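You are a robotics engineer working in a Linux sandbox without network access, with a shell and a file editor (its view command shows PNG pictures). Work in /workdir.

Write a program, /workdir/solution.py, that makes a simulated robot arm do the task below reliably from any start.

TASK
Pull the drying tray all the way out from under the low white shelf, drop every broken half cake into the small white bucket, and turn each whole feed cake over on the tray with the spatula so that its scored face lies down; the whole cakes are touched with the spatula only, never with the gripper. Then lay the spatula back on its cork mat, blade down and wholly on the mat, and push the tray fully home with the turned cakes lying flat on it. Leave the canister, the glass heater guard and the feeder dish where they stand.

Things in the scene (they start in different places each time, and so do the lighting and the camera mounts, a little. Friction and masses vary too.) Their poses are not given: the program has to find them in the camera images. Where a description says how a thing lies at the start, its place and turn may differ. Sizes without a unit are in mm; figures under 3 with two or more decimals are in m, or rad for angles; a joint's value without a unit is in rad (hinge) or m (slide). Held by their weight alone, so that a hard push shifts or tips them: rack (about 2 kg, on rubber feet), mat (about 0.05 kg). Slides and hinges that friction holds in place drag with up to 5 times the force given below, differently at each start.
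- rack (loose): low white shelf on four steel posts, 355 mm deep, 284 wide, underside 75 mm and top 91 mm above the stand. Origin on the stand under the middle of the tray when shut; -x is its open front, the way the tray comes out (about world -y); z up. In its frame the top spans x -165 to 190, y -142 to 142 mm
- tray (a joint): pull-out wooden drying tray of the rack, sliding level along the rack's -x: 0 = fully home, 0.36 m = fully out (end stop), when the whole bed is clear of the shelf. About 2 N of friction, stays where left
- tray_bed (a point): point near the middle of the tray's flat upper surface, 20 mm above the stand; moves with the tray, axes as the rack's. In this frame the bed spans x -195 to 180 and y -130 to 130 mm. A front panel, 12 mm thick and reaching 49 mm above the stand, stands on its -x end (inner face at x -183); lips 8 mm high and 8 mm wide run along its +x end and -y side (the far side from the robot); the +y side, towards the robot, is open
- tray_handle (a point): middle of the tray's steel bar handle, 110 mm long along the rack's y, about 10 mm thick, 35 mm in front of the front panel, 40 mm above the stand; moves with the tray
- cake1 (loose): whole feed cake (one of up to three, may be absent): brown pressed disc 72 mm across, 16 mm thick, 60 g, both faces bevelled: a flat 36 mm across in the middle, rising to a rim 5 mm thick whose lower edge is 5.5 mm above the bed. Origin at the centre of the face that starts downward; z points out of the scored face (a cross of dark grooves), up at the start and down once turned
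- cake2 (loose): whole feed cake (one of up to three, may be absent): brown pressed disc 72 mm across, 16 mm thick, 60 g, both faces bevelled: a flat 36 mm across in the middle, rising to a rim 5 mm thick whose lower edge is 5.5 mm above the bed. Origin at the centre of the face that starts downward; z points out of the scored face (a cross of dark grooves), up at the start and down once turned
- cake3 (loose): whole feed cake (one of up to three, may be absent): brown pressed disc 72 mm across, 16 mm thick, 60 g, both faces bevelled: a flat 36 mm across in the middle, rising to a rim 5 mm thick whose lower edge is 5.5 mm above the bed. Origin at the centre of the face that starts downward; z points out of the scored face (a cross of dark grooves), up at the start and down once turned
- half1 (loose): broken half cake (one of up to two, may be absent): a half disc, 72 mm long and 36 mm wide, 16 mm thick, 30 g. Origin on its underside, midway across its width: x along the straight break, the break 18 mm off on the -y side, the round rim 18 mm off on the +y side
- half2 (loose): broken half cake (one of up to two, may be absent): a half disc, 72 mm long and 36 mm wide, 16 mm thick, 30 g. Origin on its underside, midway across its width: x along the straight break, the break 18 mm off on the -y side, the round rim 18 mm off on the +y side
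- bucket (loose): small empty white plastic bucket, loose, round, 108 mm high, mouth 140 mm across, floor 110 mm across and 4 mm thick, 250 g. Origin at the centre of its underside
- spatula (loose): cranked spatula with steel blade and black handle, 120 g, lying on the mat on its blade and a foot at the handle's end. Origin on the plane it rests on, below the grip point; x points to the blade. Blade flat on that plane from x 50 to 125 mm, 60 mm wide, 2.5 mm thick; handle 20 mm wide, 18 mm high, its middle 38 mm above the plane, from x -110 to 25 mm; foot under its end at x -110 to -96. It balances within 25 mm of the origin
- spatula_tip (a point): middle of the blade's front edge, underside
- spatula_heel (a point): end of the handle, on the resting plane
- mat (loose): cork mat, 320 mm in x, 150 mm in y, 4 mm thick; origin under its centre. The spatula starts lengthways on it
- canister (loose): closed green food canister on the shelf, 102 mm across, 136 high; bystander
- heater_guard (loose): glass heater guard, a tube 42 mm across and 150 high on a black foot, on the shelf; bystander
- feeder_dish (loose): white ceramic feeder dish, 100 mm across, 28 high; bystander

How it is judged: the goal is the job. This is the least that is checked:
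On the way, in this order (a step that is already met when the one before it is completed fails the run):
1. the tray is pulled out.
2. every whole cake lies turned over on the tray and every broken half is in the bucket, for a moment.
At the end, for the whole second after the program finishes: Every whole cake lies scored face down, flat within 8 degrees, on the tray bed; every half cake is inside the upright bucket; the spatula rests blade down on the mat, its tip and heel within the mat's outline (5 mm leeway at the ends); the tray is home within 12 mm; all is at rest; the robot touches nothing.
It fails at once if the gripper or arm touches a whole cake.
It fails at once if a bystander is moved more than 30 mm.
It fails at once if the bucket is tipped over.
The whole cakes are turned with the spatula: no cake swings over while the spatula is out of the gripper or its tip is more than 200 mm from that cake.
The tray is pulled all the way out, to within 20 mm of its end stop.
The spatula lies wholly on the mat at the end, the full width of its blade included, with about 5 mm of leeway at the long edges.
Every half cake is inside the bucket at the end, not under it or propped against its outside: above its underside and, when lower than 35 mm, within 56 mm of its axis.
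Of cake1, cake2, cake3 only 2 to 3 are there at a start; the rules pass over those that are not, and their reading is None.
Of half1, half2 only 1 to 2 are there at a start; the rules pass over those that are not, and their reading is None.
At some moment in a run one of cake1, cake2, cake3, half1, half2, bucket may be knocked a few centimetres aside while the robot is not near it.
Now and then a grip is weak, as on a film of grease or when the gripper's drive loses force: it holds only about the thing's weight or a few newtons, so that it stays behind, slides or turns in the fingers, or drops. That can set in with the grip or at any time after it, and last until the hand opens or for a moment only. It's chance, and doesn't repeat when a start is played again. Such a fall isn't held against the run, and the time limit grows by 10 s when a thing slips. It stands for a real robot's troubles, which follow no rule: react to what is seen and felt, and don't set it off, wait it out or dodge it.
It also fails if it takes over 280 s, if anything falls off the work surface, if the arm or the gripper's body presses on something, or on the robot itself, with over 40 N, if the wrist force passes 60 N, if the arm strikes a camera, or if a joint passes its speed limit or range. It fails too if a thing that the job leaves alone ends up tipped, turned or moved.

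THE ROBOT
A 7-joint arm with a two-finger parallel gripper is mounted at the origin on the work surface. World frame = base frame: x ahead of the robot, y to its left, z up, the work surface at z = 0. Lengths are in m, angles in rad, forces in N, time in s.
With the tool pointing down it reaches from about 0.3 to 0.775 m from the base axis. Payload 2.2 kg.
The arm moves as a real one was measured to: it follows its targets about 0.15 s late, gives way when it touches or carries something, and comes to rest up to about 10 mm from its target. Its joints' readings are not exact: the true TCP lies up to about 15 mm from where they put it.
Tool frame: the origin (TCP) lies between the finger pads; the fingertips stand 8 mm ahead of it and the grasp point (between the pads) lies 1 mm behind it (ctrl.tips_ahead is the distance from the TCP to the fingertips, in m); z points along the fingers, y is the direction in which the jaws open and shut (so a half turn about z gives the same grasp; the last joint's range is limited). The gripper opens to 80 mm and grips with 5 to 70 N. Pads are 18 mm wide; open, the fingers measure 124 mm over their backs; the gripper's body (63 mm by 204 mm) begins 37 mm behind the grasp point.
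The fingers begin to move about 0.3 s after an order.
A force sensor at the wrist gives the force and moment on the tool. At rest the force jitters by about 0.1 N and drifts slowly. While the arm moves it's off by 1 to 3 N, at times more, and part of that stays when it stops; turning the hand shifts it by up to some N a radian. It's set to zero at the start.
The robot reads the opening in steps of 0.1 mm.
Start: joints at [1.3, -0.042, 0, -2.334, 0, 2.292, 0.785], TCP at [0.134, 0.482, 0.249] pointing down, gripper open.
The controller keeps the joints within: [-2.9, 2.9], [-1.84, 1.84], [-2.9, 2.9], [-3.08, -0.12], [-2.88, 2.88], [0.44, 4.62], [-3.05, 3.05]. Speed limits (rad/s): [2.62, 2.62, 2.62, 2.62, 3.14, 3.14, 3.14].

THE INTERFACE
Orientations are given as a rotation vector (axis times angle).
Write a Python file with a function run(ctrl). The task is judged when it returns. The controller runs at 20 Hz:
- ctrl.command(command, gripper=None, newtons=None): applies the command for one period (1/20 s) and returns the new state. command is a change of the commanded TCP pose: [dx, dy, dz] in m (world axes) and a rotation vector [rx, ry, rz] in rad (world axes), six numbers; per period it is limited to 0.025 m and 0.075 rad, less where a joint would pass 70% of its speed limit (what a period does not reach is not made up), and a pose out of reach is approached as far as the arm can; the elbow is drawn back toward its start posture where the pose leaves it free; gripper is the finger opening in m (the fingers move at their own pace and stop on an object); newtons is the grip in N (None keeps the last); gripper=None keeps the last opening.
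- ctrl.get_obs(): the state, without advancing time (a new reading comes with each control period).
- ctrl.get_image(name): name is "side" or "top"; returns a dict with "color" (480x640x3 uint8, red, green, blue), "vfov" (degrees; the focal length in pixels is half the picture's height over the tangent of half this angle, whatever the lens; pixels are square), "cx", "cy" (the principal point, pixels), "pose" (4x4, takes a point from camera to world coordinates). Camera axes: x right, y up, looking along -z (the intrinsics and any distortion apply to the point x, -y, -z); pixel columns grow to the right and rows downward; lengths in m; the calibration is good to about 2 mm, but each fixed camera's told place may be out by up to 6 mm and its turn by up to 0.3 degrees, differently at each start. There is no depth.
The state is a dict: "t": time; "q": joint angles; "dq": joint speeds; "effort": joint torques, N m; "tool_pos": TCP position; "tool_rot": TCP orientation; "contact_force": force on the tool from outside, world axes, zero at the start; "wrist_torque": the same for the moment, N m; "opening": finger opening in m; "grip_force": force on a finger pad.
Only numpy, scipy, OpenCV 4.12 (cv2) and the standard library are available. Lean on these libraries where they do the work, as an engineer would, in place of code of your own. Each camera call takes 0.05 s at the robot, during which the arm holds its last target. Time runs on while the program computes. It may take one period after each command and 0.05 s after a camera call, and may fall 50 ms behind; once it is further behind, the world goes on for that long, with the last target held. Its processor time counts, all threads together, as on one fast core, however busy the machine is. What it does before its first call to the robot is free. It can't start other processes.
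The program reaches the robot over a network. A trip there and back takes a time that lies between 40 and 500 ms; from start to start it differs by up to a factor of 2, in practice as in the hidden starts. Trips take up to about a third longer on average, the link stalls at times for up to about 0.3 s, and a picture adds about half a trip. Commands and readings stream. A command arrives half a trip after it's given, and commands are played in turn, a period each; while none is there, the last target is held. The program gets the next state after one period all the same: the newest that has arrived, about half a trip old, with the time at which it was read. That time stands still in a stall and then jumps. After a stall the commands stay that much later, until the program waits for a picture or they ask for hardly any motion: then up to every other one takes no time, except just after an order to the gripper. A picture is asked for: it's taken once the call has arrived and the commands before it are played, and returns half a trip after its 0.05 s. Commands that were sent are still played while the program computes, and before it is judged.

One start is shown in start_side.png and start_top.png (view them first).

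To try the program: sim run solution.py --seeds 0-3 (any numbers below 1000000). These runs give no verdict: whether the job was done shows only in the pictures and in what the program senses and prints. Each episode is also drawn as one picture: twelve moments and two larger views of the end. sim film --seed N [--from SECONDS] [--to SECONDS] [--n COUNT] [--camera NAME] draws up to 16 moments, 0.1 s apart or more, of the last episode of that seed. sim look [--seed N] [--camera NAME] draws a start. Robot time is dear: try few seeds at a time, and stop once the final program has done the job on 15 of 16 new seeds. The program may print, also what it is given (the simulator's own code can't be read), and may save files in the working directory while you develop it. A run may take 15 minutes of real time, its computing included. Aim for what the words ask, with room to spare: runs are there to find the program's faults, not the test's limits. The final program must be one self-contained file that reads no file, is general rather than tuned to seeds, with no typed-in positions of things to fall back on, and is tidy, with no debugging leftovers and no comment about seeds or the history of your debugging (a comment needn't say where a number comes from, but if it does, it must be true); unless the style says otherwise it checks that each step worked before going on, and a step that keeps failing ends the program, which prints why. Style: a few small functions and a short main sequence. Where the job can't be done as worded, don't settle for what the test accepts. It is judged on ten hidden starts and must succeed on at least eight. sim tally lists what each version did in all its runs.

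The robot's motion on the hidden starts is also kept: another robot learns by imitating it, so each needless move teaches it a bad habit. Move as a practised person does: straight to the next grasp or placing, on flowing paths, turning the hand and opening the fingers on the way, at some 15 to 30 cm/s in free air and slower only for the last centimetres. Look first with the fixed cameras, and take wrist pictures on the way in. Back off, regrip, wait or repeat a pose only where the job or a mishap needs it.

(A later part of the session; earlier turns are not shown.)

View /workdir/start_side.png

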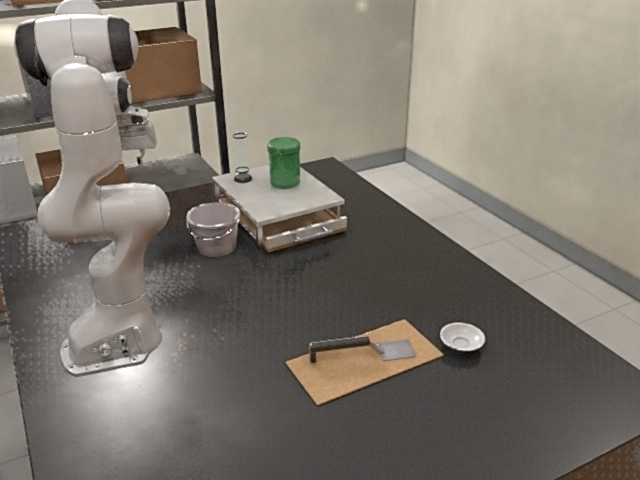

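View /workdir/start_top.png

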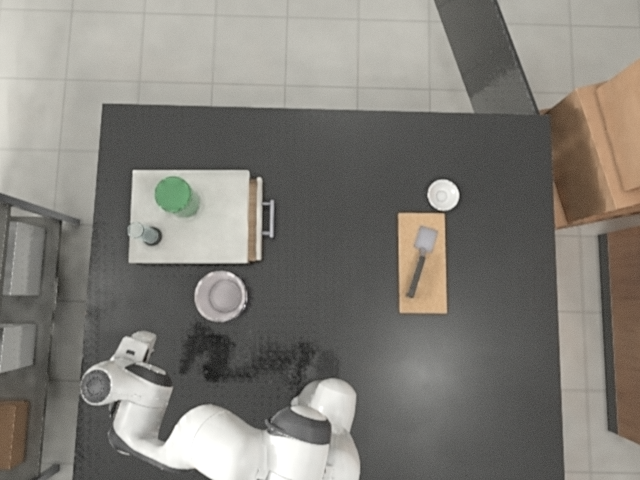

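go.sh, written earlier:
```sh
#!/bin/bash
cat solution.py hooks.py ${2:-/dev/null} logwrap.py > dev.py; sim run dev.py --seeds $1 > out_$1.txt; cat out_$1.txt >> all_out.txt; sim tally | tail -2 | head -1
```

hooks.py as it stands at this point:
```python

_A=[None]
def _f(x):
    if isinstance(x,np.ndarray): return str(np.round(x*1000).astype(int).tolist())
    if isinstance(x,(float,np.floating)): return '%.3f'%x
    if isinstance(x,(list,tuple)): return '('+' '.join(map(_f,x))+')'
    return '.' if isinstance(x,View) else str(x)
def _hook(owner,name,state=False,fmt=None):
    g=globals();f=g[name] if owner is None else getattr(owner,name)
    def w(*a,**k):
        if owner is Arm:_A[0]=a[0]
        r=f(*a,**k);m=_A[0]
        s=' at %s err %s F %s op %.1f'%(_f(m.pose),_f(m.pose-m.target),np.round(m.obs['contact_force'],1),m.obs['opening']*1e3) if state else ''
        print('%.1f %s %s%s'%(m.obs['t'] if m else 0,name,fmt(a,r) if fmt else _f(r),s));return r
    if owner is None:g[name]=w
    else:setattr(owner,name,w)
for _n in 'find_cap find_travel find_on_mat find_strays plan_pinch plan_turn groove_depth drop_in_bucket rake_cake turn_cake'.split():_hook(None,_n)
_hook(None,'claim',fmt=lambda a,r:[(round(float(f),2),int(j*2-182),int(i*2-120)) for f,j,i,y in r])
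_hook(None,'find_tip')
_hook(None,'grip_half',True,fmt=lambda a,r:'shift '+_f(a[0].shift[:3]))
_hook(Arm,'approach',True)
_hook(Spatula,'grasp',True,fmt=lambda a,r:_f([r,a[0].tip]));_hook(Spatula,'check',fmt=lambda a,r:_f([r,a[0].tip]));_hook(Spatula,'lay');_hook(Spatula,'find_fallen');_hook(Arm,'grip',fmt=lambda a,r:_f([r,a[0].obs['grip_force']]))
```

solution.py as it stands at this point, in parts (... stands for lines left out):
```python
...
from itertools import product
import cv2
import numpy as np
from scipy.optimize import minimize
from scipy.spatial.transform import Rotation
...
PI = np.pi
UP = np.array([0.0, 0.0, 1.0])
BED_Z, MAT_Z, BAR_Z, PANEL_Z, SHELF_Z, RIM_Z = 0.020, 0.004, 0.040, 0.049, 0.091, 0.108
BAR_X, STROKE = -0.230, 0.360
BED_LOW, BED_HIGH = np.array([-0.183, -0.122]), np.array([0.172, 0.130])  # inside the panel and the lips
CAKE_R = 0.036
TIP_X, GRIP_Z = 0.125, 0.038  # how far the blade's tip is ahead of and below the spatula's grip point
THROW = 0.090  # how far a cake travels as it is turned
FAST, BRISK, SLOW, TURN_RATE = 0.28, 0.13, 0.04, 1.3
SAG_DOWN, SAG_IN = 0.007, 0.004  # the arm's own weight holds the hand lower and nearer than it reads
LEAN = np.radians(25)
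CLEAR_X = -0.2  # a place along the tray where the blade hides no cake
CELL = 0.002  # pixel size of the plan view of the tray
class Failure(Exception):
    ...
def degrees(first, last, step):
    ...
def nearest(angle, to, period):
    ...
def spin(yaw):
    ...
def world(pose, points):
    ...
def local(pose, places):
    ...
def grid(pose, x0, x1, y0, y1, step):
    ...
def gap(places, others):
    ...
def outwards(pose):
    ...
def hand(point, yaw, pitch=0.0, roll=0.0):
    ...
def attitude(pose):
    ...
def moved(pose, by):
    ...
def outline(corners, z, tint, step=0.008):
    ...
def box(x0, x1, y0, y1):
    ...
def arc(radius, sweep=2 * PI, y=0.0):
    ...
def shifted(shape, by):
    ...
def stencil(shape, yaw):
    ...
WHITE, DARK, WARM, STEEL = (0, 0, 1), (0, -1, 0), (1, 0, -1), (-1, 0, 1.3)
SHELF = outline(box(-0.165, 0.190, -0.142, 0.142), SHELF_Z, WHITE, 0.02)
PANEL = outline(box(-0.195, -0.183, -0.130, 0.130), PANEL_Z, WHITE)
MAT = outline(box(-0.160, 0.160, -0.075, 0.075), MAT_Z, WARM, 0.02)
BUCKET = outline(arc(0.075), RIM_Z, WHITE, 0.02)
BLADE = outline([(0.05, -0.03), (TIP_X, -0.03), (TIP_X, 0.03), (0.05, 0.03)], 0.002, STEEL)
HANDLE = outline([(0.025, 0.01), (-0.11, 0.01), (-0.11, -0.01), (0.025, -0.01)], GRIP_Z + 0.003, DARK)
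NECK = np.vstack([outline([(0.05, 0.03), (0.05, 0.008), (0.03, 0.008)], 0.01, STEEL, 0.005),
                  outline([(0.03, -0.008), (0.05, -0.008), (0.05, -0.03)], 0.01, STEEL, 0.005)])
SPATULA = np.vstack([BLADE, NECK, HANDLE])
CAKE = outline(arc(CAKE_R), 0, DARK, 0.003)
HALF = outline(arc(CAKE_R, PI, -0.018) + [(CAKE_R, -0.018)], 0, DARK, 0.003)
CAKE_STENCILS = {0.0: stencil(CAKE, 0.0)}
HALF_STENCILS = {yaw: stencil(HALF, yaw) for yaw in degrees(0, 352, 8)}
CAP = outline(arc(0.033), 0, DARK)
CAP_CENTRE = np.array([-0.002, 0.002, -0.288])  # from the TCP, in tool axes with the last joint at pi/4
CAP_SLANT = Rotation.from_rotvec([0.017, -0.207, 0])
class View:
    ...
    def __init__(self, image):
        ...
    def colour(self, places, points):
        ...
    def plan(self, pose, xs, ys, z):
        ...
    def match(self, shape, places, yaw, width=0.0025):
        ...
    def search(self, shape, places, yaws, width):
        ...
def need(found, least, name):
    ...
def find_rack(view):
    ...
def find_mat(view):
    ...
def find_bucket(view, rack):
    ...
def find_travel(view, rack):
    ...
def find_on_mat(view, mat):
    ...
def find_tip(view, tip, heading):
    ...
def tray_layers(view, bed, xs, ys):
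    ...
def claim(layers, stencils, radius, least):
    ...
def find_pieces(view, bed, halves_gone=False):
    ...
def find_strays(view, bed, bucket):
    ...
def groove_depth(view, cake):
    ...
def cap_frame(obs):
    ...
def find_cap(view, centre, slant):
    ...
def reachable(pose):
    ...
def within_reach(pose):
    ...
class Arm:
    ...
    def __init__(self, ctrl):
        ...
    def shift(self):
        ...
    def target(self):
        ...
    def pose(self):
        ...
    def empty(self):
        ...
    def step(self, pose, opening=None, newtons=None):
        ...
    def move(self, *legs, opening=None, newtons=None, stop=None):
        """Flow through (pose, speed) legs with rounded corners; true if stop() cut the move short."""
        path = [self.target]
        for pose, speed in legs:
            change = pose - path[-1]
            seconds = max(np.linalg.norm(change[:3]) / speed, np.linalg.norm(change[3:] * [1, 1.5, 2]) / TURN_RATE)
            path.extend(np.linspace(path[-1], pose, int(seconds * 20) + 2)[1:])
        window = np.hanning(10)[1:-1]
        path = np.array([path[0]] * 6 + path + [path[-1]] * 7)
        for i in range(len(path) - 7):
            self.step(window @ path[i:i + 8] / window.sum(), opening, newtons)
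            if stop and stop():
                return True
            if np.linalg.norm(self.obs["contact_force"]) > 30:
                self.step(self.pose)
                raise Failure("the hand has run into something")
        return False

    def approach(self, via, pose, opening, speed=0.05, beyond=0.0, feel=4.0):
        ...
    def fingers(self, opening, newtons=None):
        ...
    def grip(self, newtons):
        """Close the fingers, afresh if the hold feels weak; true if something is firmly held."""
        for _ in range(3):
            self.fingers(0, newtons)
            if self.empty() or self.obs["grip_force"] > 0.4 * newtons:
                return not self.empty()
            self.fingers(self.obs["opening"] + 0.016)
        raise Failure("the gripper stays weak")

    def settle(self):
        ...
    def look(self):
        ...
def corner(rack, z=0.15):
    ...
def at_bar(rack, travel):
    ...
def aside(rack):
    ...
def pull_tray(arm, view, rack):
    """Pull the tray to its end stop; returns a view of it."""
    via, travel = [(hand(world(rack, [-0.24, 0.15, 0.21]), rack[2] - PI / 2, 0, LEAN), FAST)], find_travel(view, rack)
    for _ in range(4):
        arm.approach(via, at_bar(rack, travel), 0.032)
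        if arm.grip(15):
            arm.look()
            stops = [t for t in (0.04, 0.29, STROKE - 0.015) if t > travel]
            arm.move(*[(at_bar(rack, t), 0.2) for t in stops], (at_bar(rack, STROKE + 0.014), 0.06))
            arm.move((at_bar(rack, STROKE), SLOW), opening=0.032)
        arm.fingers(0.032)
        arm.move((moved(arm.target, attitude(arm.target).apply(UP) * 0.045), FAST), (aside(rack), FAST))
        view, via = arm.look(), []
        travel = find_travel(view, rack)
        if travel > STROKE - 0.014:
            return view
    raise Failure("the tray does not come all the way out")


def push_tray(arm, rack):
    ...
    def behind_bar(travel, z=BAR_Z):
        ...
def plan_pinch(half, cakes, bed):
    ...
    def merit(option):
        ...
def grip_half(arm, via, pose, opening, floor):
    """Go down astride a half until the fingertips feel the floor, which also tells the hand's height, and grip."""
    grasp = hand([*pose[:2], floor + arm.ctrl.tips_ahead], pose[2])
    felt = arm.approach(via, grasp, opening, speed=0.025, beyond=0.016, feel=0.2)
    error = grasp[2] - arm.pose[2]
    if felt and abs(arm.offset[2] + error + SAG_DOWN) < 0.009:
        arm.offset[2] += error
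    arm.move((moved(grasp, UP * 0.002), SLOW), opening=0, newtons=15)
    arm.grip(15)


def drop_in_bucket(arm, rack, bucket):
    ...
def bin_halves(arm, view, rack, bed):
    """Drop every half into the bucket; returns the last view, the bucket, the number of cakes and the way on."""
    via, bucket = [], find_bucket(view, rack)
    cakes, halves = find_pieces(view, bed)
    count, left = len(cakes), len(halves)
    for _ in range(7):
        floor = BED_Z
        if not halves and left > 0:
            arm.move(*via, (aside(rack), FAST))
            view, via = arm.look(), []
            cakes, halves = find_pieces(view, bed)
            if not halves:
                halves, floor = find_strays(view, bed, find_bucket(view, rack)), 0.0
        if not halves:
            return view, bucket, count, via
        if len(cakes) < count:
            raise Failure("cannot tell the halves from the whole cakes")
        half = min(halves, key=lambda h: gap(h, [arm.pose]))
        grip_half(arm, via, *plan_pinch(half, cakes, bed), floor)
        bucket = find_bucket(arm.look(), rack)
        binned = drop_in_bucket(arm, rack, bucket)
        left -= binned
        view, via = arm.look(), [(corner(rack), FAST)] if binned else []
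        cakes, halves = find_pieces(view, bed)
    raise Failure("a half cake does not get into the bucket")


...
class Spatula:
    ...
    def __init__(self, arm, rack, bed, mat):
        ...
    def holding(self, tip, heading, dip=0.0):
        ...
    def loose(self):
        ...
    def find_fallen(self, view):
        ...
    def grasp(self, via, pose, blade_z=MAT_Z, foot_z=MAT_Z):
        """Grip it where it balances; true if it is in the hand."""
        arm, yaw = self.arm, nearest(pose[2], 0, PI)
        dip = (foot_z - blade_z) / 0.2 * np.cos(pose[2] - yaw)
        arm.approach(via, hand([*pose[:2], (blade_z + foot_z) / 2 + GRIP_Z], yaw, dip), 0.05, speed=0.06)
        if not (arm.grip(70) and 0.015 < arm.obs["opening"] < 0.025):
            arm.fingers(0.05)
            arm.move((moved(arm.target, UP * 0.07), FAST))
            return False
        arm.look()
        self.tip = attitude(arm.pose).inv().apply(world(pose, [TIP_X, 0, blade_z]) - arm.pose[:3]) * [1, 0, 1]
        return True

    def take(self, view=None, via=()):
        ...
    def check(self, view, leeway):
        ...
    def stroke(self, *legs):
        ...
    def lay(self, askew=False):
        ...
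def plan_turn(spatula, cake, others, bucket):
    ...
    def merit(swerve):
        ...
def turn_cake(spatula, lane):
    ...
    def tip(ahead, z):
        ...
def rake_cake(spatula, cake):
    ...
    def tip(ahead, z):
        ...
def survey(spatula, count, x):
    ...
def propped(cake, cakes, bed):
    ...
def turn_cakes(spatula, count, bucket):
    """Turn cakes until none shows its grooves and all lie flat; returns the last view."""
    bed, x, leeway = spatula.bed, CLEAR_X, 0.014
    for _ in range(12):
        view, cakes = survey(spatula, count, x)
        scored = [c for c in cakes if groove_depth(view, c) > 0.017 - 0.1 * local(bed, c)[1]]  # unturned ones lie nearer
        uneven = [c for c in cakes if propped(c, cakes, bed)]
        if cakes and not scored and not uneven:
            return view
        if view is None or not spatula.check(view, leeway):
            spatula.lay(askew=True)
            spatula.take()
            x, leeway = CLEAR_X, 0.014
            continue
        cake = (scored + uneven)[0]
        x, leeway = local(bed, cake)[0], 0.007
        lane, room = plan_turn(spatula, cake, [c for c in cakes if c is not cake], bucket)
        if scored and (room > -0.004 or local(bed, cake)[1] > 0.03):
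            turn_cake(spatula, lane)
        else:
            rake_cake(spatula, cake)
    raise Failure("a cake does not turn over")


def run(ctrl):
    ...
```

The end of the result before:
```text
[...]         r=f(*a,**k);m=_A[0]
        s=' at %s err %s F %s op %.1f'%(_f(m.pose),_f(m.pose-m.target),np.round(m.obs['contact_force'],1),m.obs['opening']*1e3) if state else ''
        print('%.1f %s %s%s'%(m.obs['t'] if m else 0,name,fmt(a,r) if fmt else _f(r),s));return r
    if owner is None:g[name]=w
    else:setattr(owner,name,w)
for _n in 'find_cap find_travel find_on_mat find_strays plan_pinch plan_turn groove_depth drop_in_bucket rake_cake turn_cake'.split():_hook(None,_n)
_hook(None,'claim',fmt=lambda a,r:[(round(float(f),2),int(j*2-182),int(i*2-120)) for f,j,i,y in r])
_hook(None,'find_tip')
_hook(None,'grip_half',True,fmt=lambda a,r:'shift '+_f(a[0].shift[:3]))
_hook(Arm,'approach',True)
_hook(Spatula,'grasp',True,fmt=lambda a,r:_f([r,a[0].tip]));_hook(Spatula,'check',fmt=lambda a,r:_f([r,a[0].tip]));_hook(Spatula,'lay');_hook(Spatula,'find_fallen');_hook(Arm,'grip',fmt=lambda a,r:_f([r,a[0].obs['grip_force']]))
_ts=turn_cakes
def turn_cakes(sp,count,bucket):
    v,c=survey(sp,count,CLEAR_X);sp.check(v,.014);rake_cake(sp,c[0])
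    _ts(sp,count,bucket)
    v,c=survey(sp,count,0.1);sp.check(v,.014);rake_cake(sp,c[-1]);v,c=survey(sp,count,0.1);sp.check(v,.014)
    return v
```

```bash
cd /workdir && cp solution.py sol_v10.py && python - <<'E'
s=open('solution.py').read()
def rep(a,b):
    global s
    assert s.count(a)==1,a
    s=s.replace(a,b)
rep('''        """Close the fingers, afresh if the hold feels weak; true if something is firmly held."""
        for _ in range(3):
            self.fingers(0, newtons)
            if self.empty() or self.obs["grip_force"] > 0.4 * newtons:
                return not self.empty()
''','''        """Close the fingers, afresh if the hold feels weak; returns a view taken before the hand moves on."""
        for _ in range(3):
            self.fingers(0, newtons)
            view = self.look()
            if self.empty() or self.obs["grip_force"] > 0.4 * newtons:
                return view
''')
rep('''        if arm.grip(15):
            arm.look()
''','''        arm.grip(15)
        if not arm.empty():
''')
rep('''    arm.move((moved(grasp, UP * 0.002), SLOW), opening=0, newtons=15)
    arm.grip(15)
''','''    arm.move((moved(grasp, UP * 0.002), SLOW), opening=0, newtons=15)
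    return arm.grip(15)
''')
rep('''        grip_half(arm, via, *plan_pinch(half, cakes, bed), floor)
        bucket = find_bucket(arm.look(), rack)
''','''        view = grip_half(arm, via, *plan_pinch(half, cakes, bed), floor)
        bucket = find_bucket(view, rack)
''')
rep('''        if not (arm.grip(70) and 0.015 < arm.obs["opening"] < 0.025):
''','''        arm.grip(70)
        if not 0.015 < arm.obs["opening"] < 0.025:
''')
rep('''            return False
        arm.look()
''','''            return False
''')
rep('[1, 1.5, 2]','[1, 2, 2]')
rep('local(bed, cake)[0], 0.007','local(bed, cake)[0], 0.008')
open('solution.py','w').write(s)
E
sed -i "s/fmt=lambda a,r:_f(\[r,a\[0\].obs\['grip_force'\]\])/fmt=lambda a,r:_f(a[0].obs['grip_force'])/" hooks.py
cat logwrap.py; ./go.sh 11; grep -v "drawn\|find_on_mat\|approach" out_11.txt | cut -c1-170
```

```text

import pickle as _pk, time as _tm, traceback as _tb
class _Log:
    def __init__(s,c): s.c=c;s.tips_ahead=c.tips_ahead;s.MotionError=c.MotionError;s.steps=[];s.ims=[]
    def get_obs(s): return s.c.get_obs()
    def command(s,cmd,gripper=None,newtons=None):
        o=s.c.command(cmd,gripper=gripper,newtons=newtons);s.steps.append((np.array(cmd),gripper,o));return o
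    def get_image(s,n):
        im=s.c.get_image(n);s.ims.append((n,len(s.steps),s.c.get_obs(),im));return im
_run=run
def run(ctrl):
    L=_Log(ctrl)
    try:_run(L)
    except Exception:print(_tb.format_exc())
    f='data/run_%d.pkl'%(_tm.time_ns()//1000%10**11);print('LOG',f)
    _pk.dump((L.steps,L.ims),open(f,'wb'))
version 11, dev.py: 1 runs, on seeds 11; peak wrist force 14 N, highest fall 49 mm, largest shift of a thing to be left alone 0 mm
seed 11: ran (68.53 s, 0.46 s of it while the program computed)
  peaks (forces smoothed over 0.04 s; joint_speed as a share of its limit): {'wrist_N': 13.8, 'joint_speed': 0.57}
  printed:
    0.0 find_cap ([-7, 1] 0.767)
    0.0 find_travel 0.004
    5.2 find_cap ([-7, 3] 0.773)
    5.2 grip 14.930
    10.0 find_travel 0.359
    10.0 claim [(0.74, -92, 38), (0.73, 86, 34), (0.71, -6, 44)]
    10.0 claim [(0.77, 26, -46), (0.76, -66, -44)]
    10.0 plan_pinch ([511, -177, -179] 0.064)
    14.2 find_cap ([-5, 1] 0.805)
    14.2 grip 15.722
    14.2 grip_half shift [-9, 2, -6] at [514, -179, 26, -175, 6, 13] err [2, 1, -4, 4, 6, 13] F [-0.9  0.7  0.9] op 35.4
    18.7 drop_in_bucket True
    19.0 claim [(0.8, 84, 38), (0.79, -92, 38), (0.74, -4, 44)]
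    19.0 claim [(0.73, 26, -46)]
    19.0 plan_pinch ([519, -86, 519] 0.064)
    24.5 find_cap ([-6, 1] 0.804)
    24.5 grip 15.497
    24.5 grip_half shift [-10, 2, -7] at [521, -86, 27, 523, 4, 3] err [2, -1, -3, 4, 4, 3] F [-0.6 -0.9  1.8] op 35.4
    28.8 drop_in_bucket True
    29.0 claim [(0.78, -92, 38), (0.78, 82, 38), (0.75, -6, 46)]
    29.0 claim []
    34.1 find_cap ([-4, 1] 0.758)
    35.8 find_cap ([-5, 1] 0.721)
    35.8 grip 69.959
    35.8 grasp (True [122, 0, -36]) at [430, -413, 41, -34, 9, 13] err [-1, 4, -1, 6, 9, 13] F [-1.7  1.8  3.4] op 19.6
    38.2 find_cap ([-3, -1] 0.832)
    38.2 claim [(0.84, -92, 38), (0.82, 82, 40), (0.77, -4, 46)]
    38.2 groove_depth 0.028
    38.2 groove_depth 0.042
    38.2 groove_depth 0.035
    38.2 find_tip -0.000
    38.2 check (True [122, 0, -36])
    38.2 plan_turn ([427, -197, -74] 0.008)
    42.4 turn_cake None
    44.3 find_cap ([-4, -1] 0.828)
    44.3 claim [(0.91, -86, -48), (0.81, 82, 40), (0.78, -4, 46)]
    44.3 groove_depth 0.010
    44.3 groove_depth 0.042
    44.3 groove_depth 0.042
    44.3 find_tip -0.004
    44.3 check (True [117, 0, -36])
    44.3 plan_turn ([425, -109, -74] 0.008)
    48.5 turn_cake None
    50.3 find_cap ([-4, 0] 0.819)
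    50.3 claim [(0.86, -88, -48), (0.81, 82, 40), (0.76, -8, -46)]
    50.3 groove_depth 0.010
    50.3 groove_depth 0.008
    50.3 groove_depth 0.045
    50.3 find_tip 0.001
    50.3 check (True [118, 0, -36])
    50.3 plan_turn ([438, -23, -74] 0.008)
    54.5 turn_cake None
    56.3 find_cap ([-4, 0] 0.807)
    56.3 claim [(0.85, -88, -48), (0.75, -8, -46), (0.75, 84, -48)]
    56.3 groove_depth 0.012
    56.3 groove_depth 0.007
    56.3 groove_depth 0.012
    60.6 lay None
    67.1 find_travel 0.001
    LOG data/run_22094205412.pkl
1 run
```

```bash
cd /workdir && cat > h_drop.py <<'E'
_when={}
_step=Arm.step
def _st(self,pose,opening=None,newtons=None):
    t=self.obs['t']
    if 'at' in _when and t>_when['at']:
        if t<_when['at']+0.45: opening=_when['op']
        else: opening=0; del _when['at']; print('%.1f DROPPED'%t,_f(self.pose))
    _step(self,pose,opening,newtons)
Arm.step=_st
_d=drop_in_bucket;_n={'h':0,'s':0}
def drop_in_bucket(arm,*a):
    _n['h']+=1
    if _n['h']==1:_when.update(at=arm.obs['t']+0.9,op=0.05)
    return _d(arm,*a)
_s=survey
def survey(sp,*a):
    _n['s']+=1
    if _n['s']==1:_when.update(at=sp.arm.obs['t']+0.45,op=0.028)
    return _s(sp,*a)
E
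./go.sh 3-4 h_drop.py; grep -v "groove\|approach\|find_cap" out_3-4.txt | cut -c1-170
```

```text
version 12, dev.py: 2 runs, on seeds 3-4; peak wrist force 14 N, highest fall 83 mm, largest shift of a thing to be left alone 2 mm
seed 3: ran (115.77 s, 1.88 s of it while the program computed)
  peaks (forces smoothed over 0.04 s; joint_speed as a share of its limit): {'wrist_N': 12.48, 'joint_speed': 0.48}
  printed:
    0.0 find_travel 0.003
    4.9 grip 14.971
    9.8 find_travel 0.361
    9.8 claim [(0.91, -14, 44), (0.88, 88, 52), (0.79, -100, 46)]
    9.8 claim [(0.7, 40, -56)]
    9.8 plan_pinch ([610, -55, 466] 0.064)
    17.3 grip 15.005
    17.3 grip_half shift [-2, -2, -9] at [613, -58, 28, 458, 7, 1] err [2, 0, -2, -8, 7, 1] F [ 0.  -0.6  0.3] op 35.5
    18.6 DROPPED [455, 4, 122, 230, 45, 4]
    20.9 drop_in_bucket False
    21.1 claim [(0.92, -14, 44), (0.86, -100, 46), (0.67, 90, 52)]
    21.1 claim []
    23.3 claim [(0.89, -14, 44), (0.86, -100, 48), (0.73, 88, 48)]
    23.3 claim []
    23.3 find_strays ()
    23.3 find_on_mat None
    23.3 find_fallen ([528, -357, 2691] 0.000 0.000)
    26.9 grip 0.000
    28.5 grasp (False None) at [541, -364, 83, -442, -25, -1] err [9, -2, -25, 8, -25, -1] F [ 0.8  0.9 -0.6] op 50.0
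    31.1 find_on_mat [442, -436, -59]
    35.5 grip 69.678
    35.5 grasp (True [125, 0, -39]) at [443, -434, 44, -65, 9, 12] err [-3, 6, 2, -6, 9, 12] F [-3.8  3.6  7.2] op 19.6
    36.4 DROPPED [421, -408, 101, -43, 7, 20]
    38.8 lay None
    41.6 find_on_mat None
    41.6 find_fallen ([395, -377, 6209] 0.000 0.000)
    46.4 grip 68.826
    46.4 grasp (True [125, 0, -39]) at [395, -375, 40, -85, 13, 8] err [-3, 5, 2, -12, 13, 8] F [-1.1  0.   1.7] op 19.7
    50.5 lay None
    53.2 find_on_mat [448, -452, -167]
    57.7 grip 69.682
    57.7 grasp (True [126, 0, -39]) at [448, -451, 44, -174, 12, 9] err [-3, 6, 2, -7, 12, 9] F [-2.6  2.5  5.6] op 19.6
    59.9 claim [(0.9, -8, 44), (0.75, -94, 46), (0.72, 96, 52)]
    59.9 find_tip 0.001
    59.9 check (True [127, 0, -39])
    59.9 plan_turn ([510, -191, 12] 0.008)
    64.2 turn_cake None
    66.2 claim [(0.93, -8, 44), (0.91, -86, -40), (0.72, 96, 52)]
    66.2 find_tip -0.003
    66.2 check (True [124, 0, -39])
    66.2 plan_turn ([511, -105, 152] 0.008)
    70.5 turn_cake None
    72.4 claim [(0.89, 6, -44), (0.85, -86, -40), (0.72, 96, 52)]
    72.4 find_tip -0.002
    72.4 check (True [122, 0, -39])
    72.4 plan_turn ([501, -1, 12] 0.008)
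    76.7 turn_cake None
    78.3 claim [(0.89, 6, -44), (0.88, -86, -40), (0.86, 88, 44)]
    78.3 find_tip 0.002
    78.3 check (True [123, 0, -39])
    78.3 plan_turn ([509, -9, 12] 0.008)
    82.6 turn_cake None
    84.5 claim [(0.89, 6, -44), (0.89, 88, 32), (0.86, -86, -40)]
    84.5 find_tip -0.001
    84.5 check (True [122, 0, -39])
    84.5 plan_turn ([521, -8, 12] 0.008)
    88.8 turn_cake None
    90.6 claim [(0.91, 86, 16), (0.89, 6, -44), (0.87, -86, -40)]
    90.6 find_tip 0.001
    90.6 check (True [123, 0, -39])
    90.6 plan_turn ([537, -10, 12] 0.008)
    94.8 turn_cake None
    96.9 claim [(0.89, -86, -40), (0.88, 82, -10), (0.8, 4, -46)]
    96.9 find_tip -0.000
    96.9 check (True [122, 0, -39])
    96.9 plan_turn ([563, -14, 571] -0.000)
    101.3 turn_cake None
    103.3 claim [(0.9, 6, -44), (0.89, -86, -40), (0.63, 126, -84)]
    107.5 lay None
    114.2 find_travel 0.001
    114.2 find_on_mat [445, -448, -190]
    LOG data/run_22262187520.pkl
seed 4: ran (78.21 s, 0.56 s of it while the program computed)
  peaks (forces smoothed over 0.04 s; joint_speed as a share of its limit): {'wrist_N': 14.54, 'joint_speed': 0.45}
  printed:
    0.0 find_travel 0.013
    5.0 grip 14.952
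    9.8 find_travel 0.357
    9.8 claim [(0.8, 8, 54), (0.74, -90, 52), (0.72, 102, 56)]
    9.8 claim [(0.62, 54, -48)]
    9.8 plan_pinch ([647, 45, 240] 0.064)
    14.2 grip 15.270
    14.2 grip_half shift [-9, 1, -9] at [648, 43, 27, 242, 9, 3] err [1, 1, -3, 3, 9, 3] F [-0.1  0.5  0.4] op 35.5
    15.5 DROPPED [499, 114, 124, 82, 40, -12]
    17.8 drop_in_bucket False
    18.0 claim [(0.81, 8, 54), (0.79, -88, 52), (0.66, 104, 58)]
    18.0 claim []
    20.2 claim [(0.81, 8, 54), (0.74, -90, 52), (0.73, 104, 56)]
    20.2 claim []
    20.2 find_strays ([438, 135, 3281])
    20.2 plan_pinch ([438, 135, 140] 0.064)
    25.2 grip 14.905
    25.2 grip_half shift [-8, 1, -6] at [435, 134, 8, 139, 18, 5] err [-1, 0, -2, -1, 18, 5] F [-0.1  0.1  0.8] op 36.7
    28.3 drop_in_bucket True
    28.6 claim [(0.81, 8, 54), (0.79, -88, 52), (0.69, 104, 56)]
    28.6 claim []
    28.6 find_on_mat [521, -307, 3052]
    33.2 grip 69.384
    33.2 grasp (True [-123, 0, -41]) at [520, -304, 44, -88, 11, 9] err [-4, 4, 2, 1, 11, 9] F [-4.1  2.7  6.8] op 19.7
    34.1 DROPPED [512, -297, 105, 142, 3, 4]
    36.6 lay None
    39.4 find_on_mat [510, -294, 3294]
    43.9 grip 68.295
    43.9 grasp (True [-125, 0, -42]) at [511, -292, 45, 142, 15, 3] err [-5, 4, 3, -10, 15, 3] F [-1.8  1.   3.1] op 19.8
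    47.5 claim [(0.85, 8, 54), (0.78, -88, 52), (0.72, 104, 56)]
    47.5 find_tip -0.003
    47.5 check (True [-122, 0, -42])
    47.5 plan_turn ([537, -90, -74] 0.008)
    51.7 turn_cake None
    53.4 claim [(0.88, -66, -38), (0.79, 8, 54), (0.71, 104, 56)]
    53.4 find_tip -0.003
    53.4 check (True [-119, 0, -42])
    53.4 plan_turn ([542, 6, 65] 0.008)
    57.7 turn_cake None
    59.7 claim [(0.84, -68, -38), (0.75, 10, -42), (0.69, 104, 56)]
    59.7 find_tip -0.001
    59.7 check (True [-117, 0, -42])
    59.7 plan_turn ([547, 102, -74] 0.008)
    63.9 turn_cake None
    65.7 claim [(0.88, 108, -36), (0.83, -68, -38), (0.74, 10, -42)]
    70.0 lay None
    76.7 find_travel -0.000
    76.7 find_on_mat [495, -330, -43]
    LOG data/run_22215050980.pkl
seed 3 drawn, picture: /workdir/pics/film_45_3.png
seed 4 drawn, picture: /workdir/pics/film_45_4.png
2 run
```

View /workdir/pics/film_45_3.png

```bash
cd /workdir && cat util.py trays.py dump.py
```

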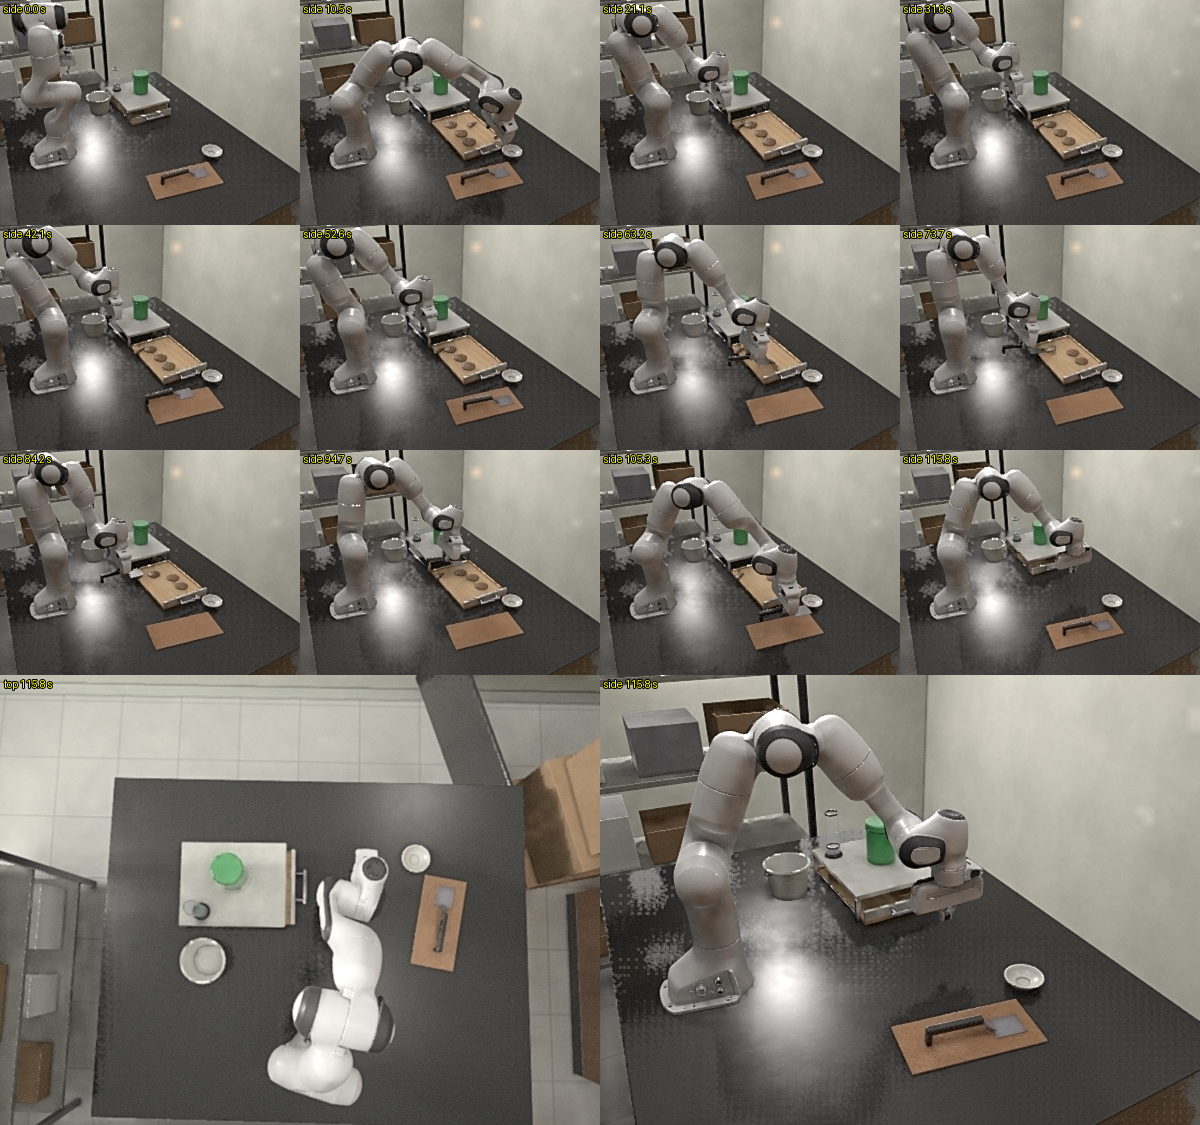

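```text
import pickle,glob,numpy as np,cv2
def starts(): return [pickle.load(open(f,'rb')) for f in sorted(glob.glob('data/start_*.pkl'))]
def proj(im,P):
    T=np.array(im['pose']);c=(np.asarray(P)-T[:3,3])@T[:3,:3];f=240/np.tan(np.radians(im['vfov'])/2)
    return np.stack([im['cx']+f*c[...,0]/-c[...,2],im['cy']+f*c[...,1]/c[...,2]],-1)
def ortho(im,z,x0=.25,x1=.85,y0=-.55,y1=.7,s=.001):
    X,Y=np.meshgrid(np.arange(x1,x0,-s),np.arange(y1,y0,-s),indexing='ij')
    uv=proj(im,np.stack([X,Y,X*0+z],-1)).astype('f4')
    return cv2.remap(np.ascontiguousarray(im['color'][...,::-1]),uv[...,0],uv[...,1],cv2.INTER_CUBIC)
def load(n): return pickle.load(open(glob.glob(f'data/run_*{n}.pkl')[0],'rb'))
def crop(im,x0,y0,w,h,k): return cv2.resize(np.ascontiguousarray(im['color'][y0:y0+h,x0:x0+w,::-1]),None,fx=k,fy=k,interpolation=cv2.INTER_CUBIC)
np.set_printoptions(precision=3,suppress=True,linewidth=180)
def cmdpos(st,p0=np.array([0.13352,0.48096,0.24858])): return p0+np.cumsum([s[0][:3] for s in st],0)
from util import *
from solution import *
SET=[('095430',6),('278603',6),('761481',3)]+[(n,1) for n in '958394 418080 745635 971043 694631 244569 129701 213340 075559 388391'.split()]
def get(n,i):
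    st,ims=load(n);r=find_rack(View(ims[0][3]));return View(ims[i][3]),np.r_[world(r,[-.36,0,0])[:2],r[2]]
def plan(v,bed,z=.031,hx=.21,hy=.15): return v.plan(bed,np.arange(-hx,hx,.001),np.arange(-hy,hy,.001),z)
def show(L): return np.ascontiguousarray(np.clip(np.exp(L)-20,0,255).astype('u1')[...,::-1])
def sheet(r,c=4):
    while len(r)%c:r.append(r[0]*0)
    cv2.imwrite('m.png',np.vstack([np.hstack(r[i:i+c]) for i in range(0,len(r),c)]))
def draw(v,bed,c,h):
    a=show(plan(v,bed))
    for p,sh in [(k,CAKE) for k in c]+[(k,HALF) for k in h]:
        for q in local(bed,world(p,sh[::2,0])):cv2.circle(a,(round(q[0]*1e3+210),round(q[1]*1e3+150)),1,(0,0,255) if sh is CAKE else (255,0,0),-1)
    return a
if __name__=='__main__':
    import solution,time
    f=solution.claim
    def w(*a):r=f(*a);print([round(float(x[0]),2) for x in r],end=' ');return r
    solution.claim=w;r=[]
    for s in SET+[('733552',2),('733552',9),('646412',2),('646412',4)]:
        v,bed=get(*s);t=time.time();c,h=find_pieces(v,bed,False);print(s,np.round([groove_depth(v,k) for k in c],3),[plan_pinch(k,c,bed)[1] for k in h],round(time.time()-t,2));r.append(draw(v,bed,c,h))
    sheet(r)
from util import *
import sys
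from scipy.spatial.transform import Rotation as R
st,ims=load(sys.argv[1]);t0,t1=map(float,sys.argv[2:4]);k=int(sys.argv[4]) if len(sys.argv)>4 else 2
C=cmdpos(st);r=R.from_rotvec(ims[0][2]['tool_rot']);F=R.from_rotvec([np.pi,0,0])
for i,s in enumerate(st):
  r=R.from_rotvec(s[0][3:])*r;o=s[2]
  if t0<=o['t']<=t1 and i%k==0:print('%.2f'%o['t'],(C[i]*1e3).round().astype(int),(o['tool_pos']*1e3).round(1),((r*F).as_euler('ZYX')*1e3).astype(int),((R.from_rotvec(o['tool_rot'])*F).as_euler('ZYX')*1e3).astype(int),o['contact_force'].round(1),o['wrist_torque'].round(2),round(o['opening']*1e3,1),round(o['grip_force']))
```

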